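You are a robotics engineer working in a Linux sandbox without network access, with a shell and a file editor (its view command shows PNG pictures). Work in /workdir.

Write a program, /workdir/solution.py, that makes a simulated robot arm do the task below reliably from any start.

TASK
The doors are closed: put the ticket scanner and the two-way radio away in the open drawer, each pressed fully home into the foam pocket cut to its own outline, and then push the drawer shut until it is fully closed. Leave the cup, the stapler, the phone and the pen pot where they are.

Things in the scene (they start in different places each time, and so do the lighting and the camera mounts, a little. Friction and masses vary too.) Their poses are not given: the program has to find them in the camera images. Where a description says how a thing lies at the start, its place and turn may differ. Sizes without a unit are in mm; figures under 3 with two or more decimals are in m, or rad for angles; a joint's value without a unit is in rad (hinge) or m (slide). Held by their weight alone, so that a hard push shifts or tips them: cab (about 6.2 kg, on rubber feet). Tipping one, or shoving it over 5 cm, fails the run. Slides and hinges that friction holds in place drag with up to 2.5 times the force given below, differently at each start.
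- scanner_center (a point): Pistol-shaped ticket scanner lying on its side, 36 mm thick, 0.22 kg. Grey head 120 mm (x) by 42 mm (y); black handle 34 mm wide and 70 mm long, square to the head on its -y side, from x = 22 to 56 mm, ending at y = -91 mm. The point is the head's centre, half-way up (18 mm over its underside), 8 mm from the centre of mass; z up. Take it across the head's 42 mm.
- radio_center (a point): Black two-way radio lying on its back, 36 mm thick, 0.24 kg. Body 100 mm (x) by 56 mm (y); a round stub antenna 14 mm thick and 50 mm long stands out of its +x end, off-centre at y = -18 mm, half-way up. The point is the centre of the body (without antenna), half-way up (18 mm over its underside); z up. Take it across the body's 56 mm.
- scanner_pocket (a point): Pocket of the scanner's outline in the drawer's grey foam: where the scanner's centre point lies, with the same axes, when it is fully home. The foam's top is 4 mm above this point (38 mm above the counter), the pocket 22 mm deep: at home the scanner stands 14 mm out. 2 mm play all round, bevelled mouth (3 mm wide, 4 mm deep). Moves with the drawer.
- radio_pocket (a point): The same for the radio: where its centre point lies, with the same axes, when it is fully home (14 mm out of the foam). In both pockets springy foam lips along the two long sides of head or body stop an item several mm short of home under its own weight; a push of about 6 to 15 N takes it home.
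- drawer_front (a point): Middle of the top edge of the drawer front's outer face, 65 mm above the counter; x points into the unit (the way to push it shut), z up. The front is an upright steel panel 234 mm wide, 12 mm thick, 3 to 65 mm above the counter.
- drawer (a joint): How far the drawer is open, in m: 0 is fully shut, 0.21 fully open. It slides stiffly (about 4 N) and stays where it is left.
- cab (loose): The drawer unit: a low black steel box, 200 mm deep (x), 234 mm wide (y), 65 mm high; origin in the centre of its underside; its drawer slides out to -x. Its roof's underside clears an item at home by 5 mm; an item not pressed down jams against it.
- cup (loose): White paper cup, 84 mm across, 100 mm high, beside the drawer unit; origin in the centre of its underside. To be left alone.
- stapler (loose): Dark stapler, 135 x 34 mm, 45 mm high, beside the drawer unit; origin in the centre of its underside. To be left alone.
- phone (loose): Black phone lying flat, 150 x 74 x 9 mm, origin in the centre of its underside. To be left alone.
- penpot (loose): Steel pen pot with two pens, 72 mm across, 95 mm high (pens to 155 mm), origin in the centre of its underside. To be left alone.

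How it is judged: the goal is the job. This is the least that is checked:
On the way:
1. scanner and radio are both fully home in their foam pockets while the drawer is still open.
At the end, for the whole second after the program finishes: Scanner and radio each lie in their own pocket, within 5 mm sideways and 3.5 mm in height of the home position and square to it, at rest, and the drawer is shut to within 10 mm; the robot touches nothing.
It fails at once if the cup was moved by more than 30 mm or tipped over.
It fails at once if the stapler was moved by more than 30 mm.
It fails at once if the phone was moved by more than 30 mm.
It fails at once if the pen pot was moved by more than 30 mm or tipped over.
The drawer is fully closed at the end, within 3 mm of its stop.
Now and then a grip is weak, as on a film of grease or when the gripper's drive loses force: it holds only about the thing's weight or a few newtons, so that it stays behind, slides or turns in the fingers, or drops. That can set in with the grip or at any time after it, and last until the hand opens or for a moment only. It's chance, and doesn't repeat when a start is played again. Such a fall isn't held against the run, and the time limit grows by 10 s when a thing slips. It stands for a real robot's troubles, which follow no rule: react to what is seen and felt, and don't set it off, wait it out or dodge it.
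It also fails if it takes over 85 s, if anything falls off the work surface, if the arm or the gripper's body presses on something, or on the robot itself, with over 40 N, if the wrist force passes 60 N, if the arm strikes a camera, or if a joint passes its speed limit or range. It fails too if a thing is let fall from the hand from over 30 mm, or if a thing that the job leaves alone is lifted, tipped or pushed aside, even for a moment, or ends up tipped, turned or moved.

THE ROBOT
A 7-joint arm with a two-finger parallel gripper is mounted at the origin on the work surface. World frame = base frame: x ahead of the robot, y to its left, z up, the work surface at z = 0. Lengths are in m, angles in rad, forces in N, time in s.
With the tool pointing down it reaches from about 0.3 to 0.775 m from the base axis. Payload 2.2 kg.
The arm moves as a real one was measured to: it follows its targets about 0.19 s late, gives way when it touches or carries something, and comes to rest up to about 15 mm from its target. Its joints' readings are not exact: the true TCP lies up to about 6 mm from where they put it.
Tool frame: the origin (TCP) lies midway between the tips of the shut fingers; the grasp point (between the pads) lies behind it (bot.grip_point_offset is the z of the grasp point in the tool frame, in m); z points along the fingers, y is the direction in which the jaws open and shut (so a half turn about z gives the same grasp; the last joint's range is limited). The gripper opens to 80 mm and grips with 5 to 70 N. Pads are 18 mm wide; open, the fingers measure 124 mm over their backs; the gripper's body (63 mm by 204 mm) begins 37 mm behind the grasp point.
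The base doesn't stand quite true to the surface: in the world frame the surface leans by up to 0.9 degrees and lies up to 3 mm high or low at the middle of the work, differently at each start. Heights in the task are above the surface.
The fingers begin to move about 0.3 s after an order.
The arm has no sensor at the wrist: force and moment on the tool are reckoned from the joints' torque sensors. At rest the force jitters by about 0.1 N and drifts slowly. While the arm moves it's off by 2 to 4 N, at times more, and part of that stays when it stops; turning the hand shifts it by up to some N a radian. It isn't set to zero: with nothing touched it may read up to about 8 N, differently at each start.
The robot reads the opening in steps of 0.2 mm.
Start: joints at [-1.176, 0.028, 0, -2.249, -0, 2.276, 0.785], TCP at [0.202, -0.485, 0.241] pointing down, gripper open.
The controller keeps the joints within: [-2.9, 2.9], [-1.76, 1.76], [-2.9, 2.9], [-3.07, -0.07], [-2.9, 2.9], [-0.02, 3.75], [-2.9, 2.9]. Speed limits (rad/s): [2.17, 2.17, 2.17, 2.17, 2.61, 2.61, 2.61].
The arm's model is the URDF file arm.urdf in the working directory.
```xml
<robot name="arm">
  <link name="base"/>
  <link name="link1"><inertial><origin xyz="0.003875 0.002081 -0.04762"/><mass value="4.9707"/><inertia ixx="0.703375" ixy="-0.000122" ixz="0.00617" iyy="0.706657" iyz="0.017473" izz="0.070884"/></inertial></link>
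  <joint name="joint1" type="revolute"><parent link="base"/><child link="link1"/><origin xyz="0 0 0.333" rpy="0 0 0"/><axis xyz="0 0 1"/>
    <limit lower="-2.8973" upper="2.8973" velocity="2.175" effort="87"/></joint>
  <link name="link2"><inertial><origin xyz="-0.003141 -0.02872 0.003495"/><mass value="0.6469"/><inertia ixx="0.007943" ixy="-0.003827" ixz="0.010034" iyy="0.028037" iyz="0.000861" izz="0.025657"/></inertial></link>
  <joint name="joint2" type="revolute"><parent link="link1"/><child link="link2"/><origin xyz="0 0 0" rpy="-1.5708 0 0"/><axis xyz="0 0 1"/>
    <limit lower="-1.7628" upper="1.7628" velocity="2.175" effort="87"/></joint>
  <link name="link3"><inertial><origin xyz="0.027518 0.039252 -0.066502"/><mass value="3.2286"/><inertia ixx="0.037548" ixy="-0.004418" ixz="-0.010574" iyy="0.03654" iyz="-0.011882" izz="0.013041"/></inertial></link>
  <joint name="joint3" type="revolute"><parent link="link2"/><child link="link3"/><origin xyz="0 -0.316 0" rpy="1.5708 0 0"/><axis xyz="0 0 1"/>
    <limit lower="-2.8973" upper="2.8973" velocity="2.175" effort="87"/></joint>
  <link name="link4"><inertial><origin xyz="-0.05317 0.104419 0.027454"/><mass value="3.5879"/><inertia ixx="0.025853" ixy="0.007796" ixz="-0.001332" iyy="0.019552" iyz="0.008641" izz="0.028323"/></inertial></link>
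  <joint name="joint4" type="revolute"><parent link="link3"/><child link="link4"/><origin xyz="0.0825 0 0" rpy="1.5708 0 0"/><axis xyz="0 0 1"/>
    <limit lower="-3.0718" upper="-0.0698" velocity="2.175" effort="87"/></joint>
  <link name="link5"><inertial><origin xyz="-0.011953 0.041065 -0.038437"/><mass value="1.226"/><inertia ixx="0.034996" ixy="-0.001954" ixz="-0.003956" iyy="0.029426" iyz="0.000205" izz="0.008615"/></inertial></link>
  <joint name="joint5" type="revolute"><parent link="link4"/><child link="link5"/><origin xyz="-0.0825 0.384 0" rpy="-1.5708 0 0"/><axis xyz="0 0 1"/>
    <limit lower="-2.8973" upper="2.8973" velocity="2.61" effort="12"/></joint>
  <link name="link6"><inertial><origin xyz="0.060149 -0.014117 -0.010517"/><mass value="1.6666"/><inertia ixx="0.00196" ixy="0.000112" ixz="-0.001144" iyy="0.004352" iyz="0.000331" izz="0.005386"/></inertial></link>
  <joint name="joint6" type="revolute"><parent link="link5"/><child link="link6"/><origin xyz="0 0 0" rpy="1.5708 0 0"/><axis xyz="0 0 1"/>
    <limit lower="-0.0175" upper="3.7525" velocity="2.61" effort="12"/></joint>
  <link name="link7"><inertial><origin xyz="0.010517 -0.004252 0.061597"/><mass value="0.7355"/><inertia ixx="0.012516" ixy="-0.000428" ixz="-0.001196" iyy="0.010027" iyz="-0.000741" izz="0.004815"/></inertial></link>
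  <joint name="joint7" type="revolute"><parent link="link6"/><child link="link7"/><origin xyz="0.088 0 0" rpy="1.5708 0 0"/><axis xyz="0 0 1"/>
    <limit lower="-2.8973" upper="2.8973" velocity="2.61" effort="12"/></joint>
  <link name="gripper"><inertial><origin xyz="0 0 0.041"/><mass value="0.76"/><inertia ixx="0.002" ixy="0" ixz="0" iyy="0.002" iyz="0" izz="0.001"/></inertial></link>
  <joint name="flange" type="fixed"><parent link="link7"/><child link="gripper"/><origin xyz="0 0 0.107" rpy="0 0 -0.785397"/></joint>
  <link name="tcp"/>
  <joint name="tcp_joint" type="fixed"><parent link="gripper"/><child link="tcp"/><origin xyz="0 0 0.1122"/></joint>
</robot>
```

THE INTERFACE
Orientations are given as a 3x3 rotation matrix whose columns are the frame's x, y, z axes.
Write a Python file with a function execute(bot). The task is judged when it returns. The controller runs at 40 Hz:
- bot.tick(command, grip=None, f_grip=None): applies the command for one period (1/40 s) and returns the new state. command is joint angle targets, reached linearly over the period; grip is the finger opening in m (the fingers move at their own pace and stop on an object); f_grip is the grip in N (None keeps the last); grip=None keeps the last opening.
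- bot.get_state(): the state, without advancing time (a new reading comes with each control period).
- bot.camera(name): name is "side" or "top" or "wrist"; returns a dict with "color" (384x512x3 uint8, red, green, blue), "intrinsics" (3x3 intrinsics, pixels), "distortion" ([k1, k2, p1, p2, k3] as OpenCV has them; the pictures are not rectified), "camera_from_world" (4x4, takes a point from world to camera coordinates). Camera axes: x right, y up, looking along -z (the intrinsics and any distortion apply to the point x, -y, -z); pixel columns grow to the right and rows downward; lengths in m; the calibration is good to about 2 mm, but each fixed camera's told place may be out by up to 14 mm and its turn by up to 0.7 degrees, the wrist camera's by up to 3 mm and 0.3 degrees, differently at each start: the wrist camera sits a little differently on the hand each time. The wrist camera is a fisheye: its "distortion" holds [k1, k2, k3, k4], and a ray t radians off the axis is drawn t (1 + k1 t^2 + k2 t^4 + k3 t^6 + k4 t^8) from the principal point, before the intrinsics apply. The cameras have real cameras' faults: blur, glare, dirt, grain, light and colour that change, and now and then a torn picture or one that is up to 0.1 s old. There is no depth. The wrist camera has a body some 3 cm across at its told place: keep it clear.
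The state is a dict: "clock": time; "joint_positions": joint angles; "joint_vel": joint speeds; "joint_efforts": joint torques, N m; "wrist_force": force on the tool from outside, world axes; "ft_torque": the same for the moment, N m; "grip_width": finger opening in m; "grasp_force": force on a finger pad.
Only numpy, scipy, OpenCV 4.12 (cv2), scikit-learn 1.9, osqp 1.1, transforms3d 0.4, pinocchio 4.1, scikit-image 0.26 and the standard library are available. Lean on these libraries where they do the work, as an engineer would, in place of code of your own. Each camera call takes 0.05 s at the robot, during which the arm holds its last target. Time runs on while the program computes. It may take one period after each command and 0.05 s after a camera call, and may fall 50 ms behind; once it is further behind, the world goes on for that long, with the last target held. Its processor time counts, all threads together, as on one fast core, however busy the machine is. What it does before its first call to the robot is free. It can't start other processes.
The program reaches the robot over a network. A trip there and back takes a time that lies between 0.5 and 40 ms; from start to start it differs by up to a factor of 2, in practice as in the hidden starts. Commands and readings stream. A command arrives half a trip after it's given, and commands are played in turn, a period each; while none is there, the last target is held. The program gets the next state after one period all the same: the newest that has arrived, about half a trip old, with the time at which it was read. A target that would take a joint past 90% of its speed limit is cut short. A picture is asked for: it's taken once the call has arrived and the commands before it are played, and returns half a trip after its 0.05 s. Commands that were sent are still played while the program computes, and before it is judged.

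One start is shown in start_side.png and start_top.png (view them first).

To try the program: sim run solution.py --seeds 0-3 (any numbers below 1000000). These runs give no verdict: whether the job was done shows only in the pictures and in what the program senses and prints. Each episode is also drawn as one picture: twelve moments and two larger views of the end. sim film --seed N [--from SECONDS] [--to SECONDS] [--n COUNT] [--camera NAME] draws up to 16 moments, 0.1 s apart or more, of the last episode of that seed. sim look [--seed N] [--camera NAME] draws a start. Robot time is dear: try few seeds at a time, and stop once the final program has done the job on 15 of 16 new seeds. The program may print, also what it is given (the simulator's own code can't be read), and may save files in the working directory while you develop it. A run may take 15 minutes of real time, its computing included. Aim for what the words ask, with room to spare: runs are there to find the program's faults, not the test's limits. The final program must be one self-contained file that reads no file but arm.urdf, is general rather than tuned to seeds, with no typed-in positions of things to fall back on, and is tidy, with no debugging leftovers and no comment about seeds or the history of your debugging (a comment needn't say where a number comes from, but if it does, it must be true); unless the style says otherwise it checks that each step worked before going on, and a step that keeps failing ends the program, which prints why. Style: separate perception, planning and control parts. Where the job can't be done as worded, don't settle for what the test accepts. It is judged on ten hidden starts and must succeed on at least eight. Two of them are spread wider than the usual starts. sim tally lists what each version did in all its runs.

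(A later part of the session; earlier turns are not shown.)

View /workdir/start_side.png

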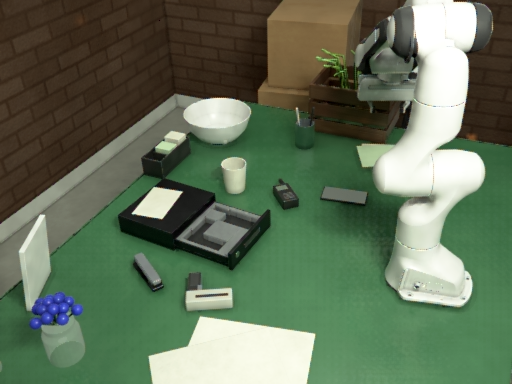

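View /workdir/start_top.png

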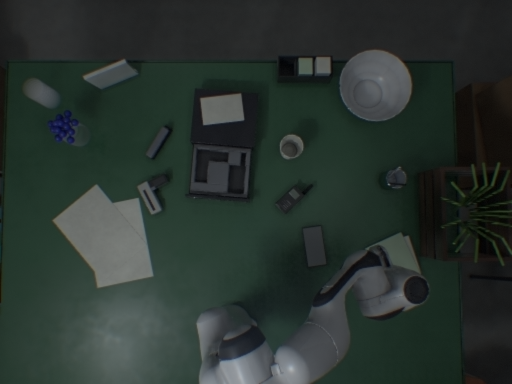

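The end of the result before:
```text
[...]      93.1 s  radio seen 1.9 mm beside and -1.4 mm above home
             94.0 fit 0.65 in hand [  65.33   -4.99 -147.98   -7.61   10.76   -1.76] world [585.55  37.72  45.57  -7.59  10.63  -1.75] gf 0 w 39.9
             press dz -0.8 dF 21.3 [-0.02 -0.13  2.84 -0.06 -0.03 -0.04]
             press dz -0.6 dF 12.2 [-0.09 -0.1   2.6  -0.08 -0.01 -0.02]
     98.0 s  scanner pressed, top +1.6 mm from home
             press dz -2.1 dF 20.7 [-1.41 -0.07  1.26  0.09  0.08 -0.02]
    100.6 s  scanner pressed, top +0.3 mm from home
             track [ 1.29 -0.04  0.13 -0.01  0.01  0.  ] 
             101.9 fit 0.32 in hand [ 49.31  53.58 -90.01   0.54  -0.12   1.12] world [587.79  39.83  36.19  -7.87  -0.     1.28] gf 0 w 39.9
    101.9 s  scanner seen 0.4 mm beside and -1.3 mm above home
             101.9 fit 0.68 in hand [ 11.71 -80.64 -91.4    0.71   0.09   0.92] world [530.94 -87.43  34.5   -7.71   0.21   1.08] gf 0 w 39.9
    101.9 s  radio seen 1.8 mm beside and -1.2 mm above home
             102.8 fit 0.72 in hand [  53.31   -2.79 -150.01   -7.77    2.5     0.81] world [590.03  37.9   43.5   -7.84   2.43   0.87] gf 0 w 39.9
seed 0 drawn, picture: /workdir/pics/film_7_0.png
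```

View /workdir/pics/film_7_0.png

```bash
cd /workdir; cat > show.py <<'E'
import sys
exec(open('solution.py').read())
import pickle
np.set_printoptions(precision=1,suppress=True,linewidth=190)
U=np.array([1e3]*3+[1/DEG]*3)
def load(s):
    L,P=pickle.load(open(f'data/r{s}.pkl','rb'));V=[];ey=Eyes(None,Kinematics())
    for t,src,je,me in P:
        ey.joint_error,ey.mount_error=je,me;v=ey.view(*src);v.t=t;V.append(v)
    return L,V
def trace(L,a,b,k=3):
    for r in L[(L[:,0]>a)&(L[:,0]<b)][::k]:print('%.2f'%r[0],r[1:4]*1e3,(r[7:13]-r[1:7])*U,r[13:16],r[16:19],'%.1f %.0f'%(r[19]*1e3,r[20]))
if __name__=='__main__':
    L,V=load(sys.argv[1]);print([(i,round(v.t,1)) for i,v in enumerate(V)])
    ids=eval(sys.argv[2]) if len(sys.argv)>2 else range(len(V));ims=[V[i].source[0]['color'][...,::-1].copy() for i in ids]
    for m,i in zip(ims,ids):cv2.putText(m,'%d %.1f'%(i,V[i].t),(5,20),0,.7,(0,0,255),2)
    ims+=[ims[0]*0]*(-len(ims)%4);cv2.imwrite('m.png',np.vstack([np.hstack(ims[i:i+4]) for i in range(0,len(ims),4)]))
E
python3 show.py 0 "[0,1,2,3,4,5,6,7,8,12,13,14,15,16,-3,-2]"; python3 -c "
from show import *
L,V=load(0);trace(L,17.5,28.2,4)"
```

View /workdir/m.png

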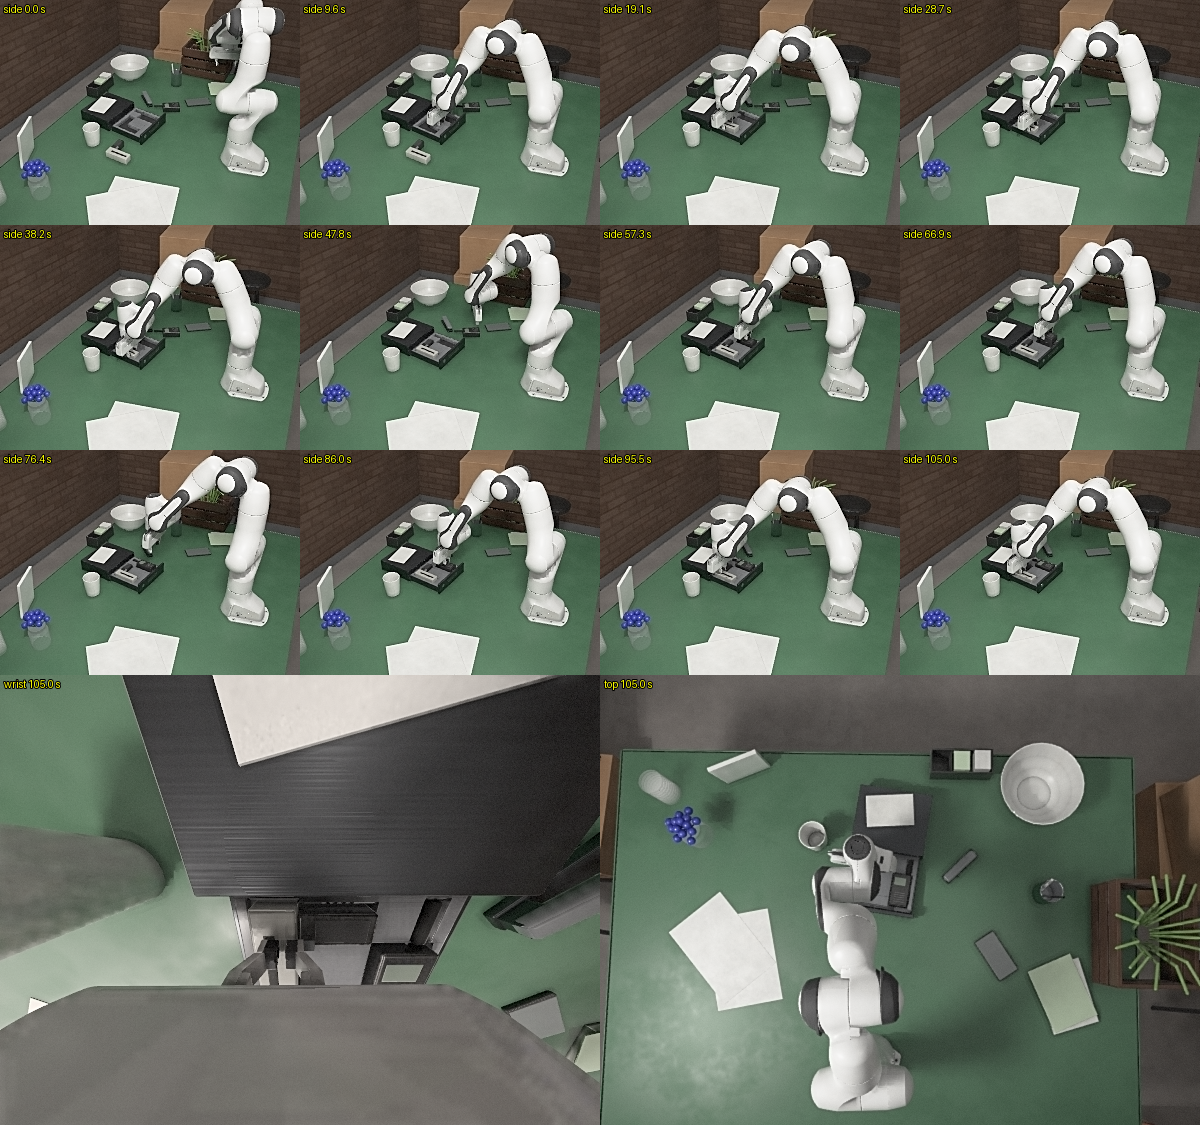

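```text
[(0, 2.1), (1, 3.4), (2, 4.9), (3, 6.3), (4, 7.8), (5, 12.8), (6, 15.7), (7, 17.6), (8, 30.3), (9, 31.3), (10, 34.1), (11, 35.2), (12, 47.6), (13, 50.5), (14, 52.4), (15, 61.5), (16, 62.5), (17, 65.3), (18, 66.7), (19, 66.9), (20, 75.9), (21, 76.9), (22, 79.7), (23, 81.0), (24, 92.8), (25, 92.8), (26, 93.1), (27, 93.1), (28, 94.0), (29, 101.6), (30, 101.6), (31, 101.9), (32, 101.9), (33, 102.8)]
17.52 [574.4  43.1  85.2] [-0.6 -0.3 -1.4 -0.   0.1 -0.1] [-2.6  1.3 -6.2] [0. 0. 0.] 41.6 47
17.68 [574.4  43.1  85.1] [-0.5 -0.3 -1.1 -0.   0.1 -0.1] [-2.9  1.4 -6.6] [0. 0. 0.] 41.6 47
17.78 [574.3  43.1  80.7] [-0.2 -0.2  3.4 -0.2 -0.2 -0.1] [-2.9  1.5 -6.3] [0. 0. 0.] 41.6 47
17.88 [574.   42.9  73.6] [ 0.2  0.2  7.8 -0.2 -0.5 -0. ] [-2.9  1.7 -6.2] [0. 0. 0.] 41.6 47
17.98 [574.   42.9  72.2] [ 0.6  0.5  3.9  0.  -0.3  0.1] [-2.   1.4 -7. ] [0. 0. 0.] 41.6 47
18.08 [574.   42.9  72.2] [ 0.5  0.5  2.6  0.  -0.2  0.1] [-1.4  1.6 -5.6] [0. 0. 0.] 41.6 47
18.18 [574.   42.9  72.2] [ 0.2  0.4  2.   0.  -0.1  0. ] [-1.6  1.6 -6. ] [0. 0. 0.] 41.6 47
18.28 [574.   42.9  72.2] [-0.3  0.4  1.   0.   0.   0. ] [-1.4  1.4 -6.3] [0. 0. 0.] 41.6 47
18.38 [574.   42.9  72.2] [-0.6  0.4  0.2  0.   0.1  0. ] [-1.4  1.2 -6.1] [0. 0. 0.] 41.6 47
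18.48 [574.   42.9  72. ] [-0.7  0.4  0.4  0.   0.1  0. ] [-1.5  0.8 -5.9] [0. 0. 0.] 41.6 47
18.58 [574.   42.9  69.6] [-0.6  0.4  2.6  0.   0.1  0. ] [-1.4  0.8 -5.5] [0. 0. 0.] 41.6 47
18.68 [574.   42.9  64.6] [-0.2  0.4  5.5  0.  -0.   0. ] [-2.3  1.4 -5.5] [0. 0. 0.] 41.6 47
18.78 [574.   42.9  58.1] [ 0.1  0.3  7.1  0.  -0.1  0. ] [-2.2  1.7 -6.1] [0. 0. 0.] 41.6 47
18.88 [574.   42.9  52.4] [ 0.3  0.3  6.2  0.  -0.  -0. ] [-1.5  0.7 -6.7] [0. 0. 0.] 41.6 47
18.98 [574.   42.9  49. ] [ 0.3 -0.1  3.4 -0.  -0.  -0. ] [-1.7 -1.8 -6.6] [0. 0. 0.] 41.6 47
19.08 [574.   42.9  48.2] [ 0.2 -0.9  0.9 -0.1 -0.1 -0. ] [-1.1  0.3 -4.6] [0. 0. 0.] 41.6 47
19.18 [574.   42.9  48.2] [ 0.4 -0.8  0.8 -0.1 -0.1 -0. ] [-1.6  0.1 -5.5] [0. 0. 0.] 41.6 47
19.28 [574.   42.9  48.1] [ 0.4 -0.9  1.  -0.1 -0.1 -0. ] [-1.6  0.3 -5.5] [0. 0. 0.] 41.6 47
19.38 [574.   42.9  46.2] [ 0.3 -0.9  2.6 -0.1 -0.1 -0. ] [-0.8  0.5 -3.3] [0. 0. 0.] 41.6 47
19.48 [574.   42.9  44.4] [ 0.8 -0.8  3.4 -0.1 -0.1 -0. ] [-0.8  0.  -2.8] [0. 0. 0.] 41.6 47
19.58 [574.   42.9  44.2] [ 1.  -0.8  3.  -0.1 -0.2 -0. ] [-1.4  0.8 -2.5] [ 0.   0.  -2.4] 41.6 47
19.68 [574.   42.9  44.2] [ 1.  -0.8  2.9 -0.1 -0.2 -0. ] [-1.5  0.7 -0.8] [ 0.   0.  -7.3] 41.6 47
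19.78 [574.   42.9  44.2] [ 0.3 -0.8  1.6 -0.1 -0.  -0. ] [-0.   1.  -0.5] [  0.    0.  -12.2] 41.6 47
19.88 [574.   42.9  44.2] [-0.8 -0.5 -0.9 -0.1  0.2 -0.1] [-1.8  0.7  8.9] [  0.    0.  -17.1] 41.9 47
19.98 [574.   42.9  44.2] [-0.8 -0.5 -0.9 -0.1  0.2 -0.1] [-2.8  0.6 11.3] [  0.   0. -22.] 41.9 47
20.08 [574.   42.9  44.2] [-0.9 -0.5 -1.1 -0.1  0.2 -0.1] [-3.3  1.  15.2] [  0.   0. -22.] 41.9 47
20.18 [574.   42.9  44.2] [-0.9 -0.5 -1.1 -0.1  0.2 -0.1] [-3.2  0.9 14.9] [  0.   0. -22.] 41.9 47
20.28 [574.   42.9  44.2] [-0.8 -0.5 -1.1 -0.1  0.2 -0.1] [-3.5  0.7 15.1] [  0.   0. -22.] 41.9 47
20.38 [574.   42.9  44.2] [-0.8 -0.5 -1.1 -0.1  0.2 -0.1] [-3.4  0.8 15.1] [  0.   0. -22.] 41.9 47
20.48 [574.   42.9  44.2] [-0.8 -0.5 -1.1 -0.1  0.2 -0.1] [-3.5  0.7 15. ] [  0.    0.  -16.5] 41.9 47
20.58 [574.   42.9  44.2] [-0.6 -0.5 -1.  -0.1  0.1 -0.1] [-4.   0.9 12.5] [ 0.   0.  -5.5] 41.9 46
20.68 [574.   42.9  44.2] [-0.1 -0.4 -0.6 -0.1  0.  -0. ] [-2.5  0.5  1.7] [0. 0. 0.] 41.9 45
20.78 [574.   42.9  44.2] [ 0.1 -0.4 -0.3 -0.1 -0.  -0. ] [-2.3  0.6 -2.1] [0. 0. 0.] 41.6 47
20.88 [574.   42.9  44.2] [ 0.1 -0.4 -0.3 -0.1 -0.  -0. ] [-2.3  0.6 -1.9] [0. 0. 0.] 41.6 47
20.98 [574.   42.9  44.2] [ 0.2 -0.3 -0.3 -0.  -0.  -0. ] [-1.   1.4 -3.1] [0. 0. 0.] 43.4 1
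21.08 [574.   42.9  44.2] [ 0.2  0.4 -0.2  0.  -0.   0. ] [-1.1  0.9 -3.6] [0. 0. 0.] 51.7 1
21.18 [574.   42.9  44.3] [ 0.3  0.6 -0.3  0.  -0.   0. ] [-1.1  1.4 -3.4] [0. 0. 0.] 55.4 1
21.28 [574.   42.9  50.3] [ 0.4  0.7 -6.1  0.  -0.   0. ] [-1.4  1.5 -4.9] [0. 0. 0.] 56.0 0
21.38 [574.   42.9  64. ] [  2.2   0.8 -14.6   0.1  -0.3   0.1] [-1.5  1.5 -6.3] [0. 0. 0.] 56.0 0
21.48 [574.   42.9  72.6] [  3.6   1.1 -11.1   0.1  -0.4   0.1] [-1.8  2.9 -6. ] [0. 0. 0.] 56.0 0
21.58 [574.5  42.6  73.2] [ 3.   1.5 -3.4  0.1 -0.2  0.1] [-1.4  2.5 -6.1] [0. 0. 0.] 56.0 0
21.68 [581.7  37.6  73.2] [-4.5  6.2 -2.   0.3  1.1  0. ] [-1.4  3.2 -7.6] [0. 0. 0.] 56.0 0
21.78 [590.5  31.6  73.2] [-8.7  8.4 -0.7  0.3  1.7  0.1] [-2.   4.2 -6.5] [0. 0. 0.] 56.0 0
21.88 [592.   30.6  73.2] [-3.3  4.2  1.1 -0.   0.5  0.3] [-1.7  2.2 -4.8] [0. 0. 0.] 54.3 0
21.98 [592.   30.6  73.2] [-2.   2.3  1.6 -0.2  0.2  0.4] [-2.7  3.1 -5.2] [0. 0. 0.] 46.0 0
22.08 [592.   30.6  73.2] [-1.7  1.7  1.5 -0.3  0.2  0.4] [-2.6  3.1 -5. ] [0. 0. 0.] 36.2 0
22.18 [592.   30.6  73.2] [-1.5  1.6  1.1 -0.3  0.1  0.4] [-2.5  3.1 -5.2] [0. 0. 0.] 26.2 0
22.28 [592.   30.6  73.2] [-1.2  1.6  0.7 -0.2  0.2  0.3] [-2.6  3.1 -5.1] [0. 0. 0.] 16.1 0
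22.38 [592.   30.6  73.2] [-0.9  1.5  0.4 -0.1  0.1  0.3] [-2.5  3.1 -4.9] [0. 0. 0.] 9.2 0
22.48 [592.   30.6  72.8] [-0.7  1.5  0.6 -0.1  0.1  0.2] [-2.7  3.1 -4.8] [0. 0. 0.] 8.1 0
22.58 [592.   30.6  69.5] [-0.6  1.4  3.5 -0.   0.1  0.2] [-2.4  3.1 -4.3] [0. 0. 0.] 8.1 0
22.68 [592.   30.6  63.4] [-0.4  1.3  6.4  0.   0.   0.2] [-2.2  2.5 -4.4] [0. 0. 0.] 8.1 0
22.78 [592.   30.6  57.5] [-0.3  1.2  6.2  0.  -0.   0.2] [-1.4  2.4 -4.8] [0. 0. 0.] 8.1 0
22.88 [592.   30.6  54.5] [ 0.1  1.1  4.   0.  -0.   0.1] [-4.1  4.   0.6] [0. 0. 0.] 8.1 3
22.98 [592.   30.6  54.2] [ 0.1  1.1  3.9  0.  -0.   0.1] [-4.4  3.5 -0.3] [0. 0. 0.] 8.1 2
23.08 [592.   30.6  54.2] [ 0.1  1.1  3.9  0.1 -0.   0.1] [-4.5  3.5  0.1] [0. 0. 0.] 8.1 2
23.18 [592.   30.6  54.2] [ 0.1  1.1  3.8  0.1 -0.   0.1] [-4.8  3.5  0.7] [ 0.   0.  -4.9] 8.1 2
23.28 [592.   30.6  54.2] [-0.1  1.1  3.4  0.1  0.   0.1] [-3.8  3.6  2.7] [ 0.   0.  -9.8] 8.1 3
23.38 [592.   30.6  54.2] [-0.1  1.1  3.2  0.1  0.   0.1] [-5.6  4.   8.8] [  0.    0.  -14.7] 8.1 7
23.48 [592.   30.6  54.2] [-0.2  1.1  3.   0.1  0.   0.1] [-6.4  4.3 13.8] [  0.    0.  -19.6] 8.1 9
23.58 [592.   30.6  54.2] [-0.3  1.1  2.8  0.1  0.1  0.1] [-6.7  4.3 18. ] [  0.   0. -22.] 8.1 11
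23.68 [592.   30.6  54.2] [-0.4  1.1  2.8  0.1  0.1  0.1] [-6.9  4.3 19.7] [  0.   0. -22.] 8.1 12
23.78 [592.   30.6  54.2] [-0.4  1.1  2.8  0.1  0.1  0.1] [-6.8  4.3 19.6] [  0.   0. -22.] 8.1 12
23.88 [592.   30.6  54.2] [-0.4  1.1  2.8  0.1  0.1  0.1] [-6.9  4.4 19.4] [  0.   0. -22.] 8.1 12
23.98 [592.   30.6  54.2] [-0.4  1.1  2.8  0.1  0.1  0.1] [-7.   4.3 19.6] [  0.   0. -22.] 8.1 12
24.08 [592.   30.6  54.2] [-0.3  1.1  2.8  0.1  0.1  0.1] [-7.7  4.2 19.8] [  0.   0. -11.] 8.1 12
24.18 [592.   30.6  54.2] [ 0.2  1.   3.1  0.1 -0.1  0.1] [-7.5  4.3 11.7] [0. 0. 0.] 8.1 8
24.28 [592.   30.6  54.2] [ 0.5  1.   3.5  0.1 -0.1  0.1] [-5.9  4.6  3.2] [ 0.   0.  -6.7] 8.1 4
24.38 [592.   30.6  54.2] [ 0.5  1.   3.4  0.1 -0.1  0.1] [-7.   4.3  6.7] [  0.    0.  -13.3] 8.1 6
24.48 [592.   30.6  54.2] [ 0.3  0.9  3.1  0.1 -0.1  0.1] [-7.3  4.7 12.5] [  0.   0. -20.] 8.1 9
24.58 [592.   30.6  54.2] [ 0.2  0.9  2.8  0.1 -0.1  0.1] [-7.3  4.8 18.8] [  0.    0.  -26.7] 8.1 12
24.68 [592.   30.6  54.2] [ 0.1  0.9  2.6  0.1 -0.1  0.1] [-7.6  5.  24.9] [  0.   0. -30.] 8.1 15
24.78 [592.   30.6  54.2] [ 0.   0.9  2.5  0.1 -0.1  0.1] [-7.6  5.  26.6] [  0.   0. -30.] 8.1 15
24.88 [592.   30.6  54.2] [ 0.   0.9  2.5  0.1 -0.1  0.1] [-7.4  5.1 26.8] [  0.   0. -30.] 8.1 15
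24.98 [592.   30.6  54.2] [ 0.   0.9  2.5  0.1 -0.1  0.1] [-7.4  5.2 26.7] [  0.   0. -30.] 8.1 15
25.08 [592.   30.6  54.2] [ 0.   0.9  2.5  0.1 -0.1  0.1] [-7.6  5.4 26.5] [  0.   0. -30.] 8.1 15
25.18 [592.   30.6  54.2] [ 0.   0.9  2.5  0.1 -0.1  0.1] [-7.6  5.4 26.6] [  0.   0. -15.] 8.1 15
25.28 [592.   30.6  54.2] [ 0.6  0.9  3.   0.1 -0.1  0.1] [-7.7  5.1 13.9] [0. 0. 0.] 8.1 9
25.38 [592.   30.6  58.1] [ 1.   0.8 -0.4  0.1 -0.2  0.1] [-7.3  5.2  2.8] [0. 0. 0.] 8.1 4
25.48 [592.   30.6  69. ] [ 2.2 -0.5 -9.   0.1 -0.4  0. ] [-3.   3.1 -5.8] [0. 0. 0.] 8.1 0
25.58 [592.   30.6  73.3] [ 4.4 -3.6 -7.2 -0.1 -0.8 -0.1] [-2.   2.3 -4.6] [0. 0. 0.] 8.1 0
25.68 [590.8  30.9  73.3] [ 5.4 -5.2 -6.1 -0.2 -0.7 -0.1] [-2.3  2.2 -5.6] [0. 0. 0.] 8.1 0
25.78 [580.7  33.8  73.3] [14.  -7.6 -5.8 -0.2 -0.6 -0.1] [-0.5  1.8 -4.1] [0. 0. 0.] 8.1 0
25.88 [562.1  39.2  73.3] [23.  -9.8 -4.6 -0.1 -0.2 -0.2] [-0.4  1.1 -4.6] [0. 0. 0.] 8.1 0
25.98 [543.9  44.4  73.3] [23.1 -8.9 -3.5 -0.1 -0.2 -0.2] [-0.9  1.2 -3.2] [0. 0. 0.] 8.1 0
26.08 [534.7  47.   73.3] [13.1 -5.1 -2.9  0.  -0.2 -0.2] [-2.6  2.4 -3.9] [0. 0. 0.] 8.1 0
26.18 [533.9  47.3  73.3] [ 3.1 -1.8 -2.4  0.1 -0.2 -0.2] [-2.9  1.5 -4.8] [0. 0. 0.] 8.1 0
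26.28 [533.9  47.3  72.4] [ 0.9 -1.4 -0.9  0.1 -0.1 -0.2] [-1.9  0.9 -5.7] [0. 0. 0.] 8.1 0
26.38 [533.9  47.3  68.3] [ 0.6 -1.4  3.2  0.1 -0.1 -0.2] [-2.3  0.6 -5.5] [0. 0. 0.] 8.1 0
26.48 [533.9  47.3  61.9] [ 0.4 -1.5  6.9  0.1 -0.1 -0.2] [-2.5  0.5 -4.4] [0. 0. 0.] 8.1 0
26.58 [533.9  47.3  56.5] [-0.1 -1.4  6.9  0.1 -0.1 -0.2] [-3.2  0.6 -4.6] [0. 0. 0.] 8.1 0
26.68 [533.9  47.3  54.4] [-0.8 -1.2  3.5  0.1 -0.1 -0.2] [-3.4  0.7 -5.4] [0. 0. 0.] 8.1 0
26.78 [533.9  47.3  54.3] [-0.3 -1.1  3.3  0.1 -0.2 -0.2] [-3.4  0.  -4.3] [0. 0. 0.] 8.1 0
26.88 [533.9  47.3  54.3] [-0.4 -1.1  3.2  0.1 -0.2 -0.2] [-4.4  0.  -2. ] [ 0.   0.  -1.2] 8.1 2
26.98 [533.9  47.3  54.3] [-0.4 -1.1  3.2  0.1 -0.2 -0.2] [-4.6 -0.2 -0.9] [ 0.   0.  -6.1] 8.1 2
27.08 [533.9  47.3  54.3] [-0.5 -1.1  3.   0.1 -0.2 -0.2] [-5.  -0.3  3.9] [  0.   0. -11.] 8.1 5
27.18 [533.9  47.3  54.3] [-0.6 -1.1  2.8  0.1 -0.1 -0.2] [-5.3 -0.3  8.5] [  0.    0.  -15.9] 8.1 7
27.28 [533.9  47.3  54.3] [-0.7 -1.1  2.5  0.  -0.1 -0.2] [-5.6 -0.3 13. ] [  0.    0.  -20.8] 8.1 9
27.38 [533.9  47.3  54.3] [-1.  -1.   1.9  0.  -0.  -0.2] [-4.6 -0.3 14.8] [  0.   0. -22.] 8.1 10
27.48 [533.9  47.3  54.3] [-1.7 -0.9 -0.  -0.   0.1 -0.2] [-4.9 -0.  14.9] [  0.   0. -22.] 8.1 10
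27.58 [533.9  47.3  54.3] [-2.4 -0.7 -2.2 -0.   0.4 -0.2] [-5.2  0.3 14.8] [  0.   0. -22.] 8.1 10
27.68 [533.9  47.3  54.3] [-2.9 -0.6 -3.7 -0.1  0.4 -0.2] [-6.9  0.4 14.9] [  0.   0. -22.] 8.1 10
27.78 [533.9  47.3  54.3] [-3.  -0.6 -4.1 -0.1  0.5 -0.2] [-7.2  0.3 15.3] [  0.    0.  -19.2] 8.1 10
27.88 [533.9  47.3  54.3] [-2.9 -0.6 -4.1 -0.1  0.5 -0.2] [-9.4  0.  15.6] [ 0.   0.  -8.2] 8.1 10
27.98 [533.9  47.3  54.3] [-2.  -0.6 -2.4 -0.1  0.3 -0.2] [-11.9  -1.3  11.8] [0. 0. 0.] 8.1 9
28.08 [533.9  47.3  54.3] [ 1.4 -1.1  4.1 -0.2 -0.4  0. ] [-2.   0.8 -4.3] [0. 0. 0.] 8.1 0
28.18 [533.9  47.3  54.3] [ 4.  -0.2  6.6 -0.1 -0.7  0.1] [-3.2  1.4 -5.3] [0. 0. 0.] 8.1 0
```

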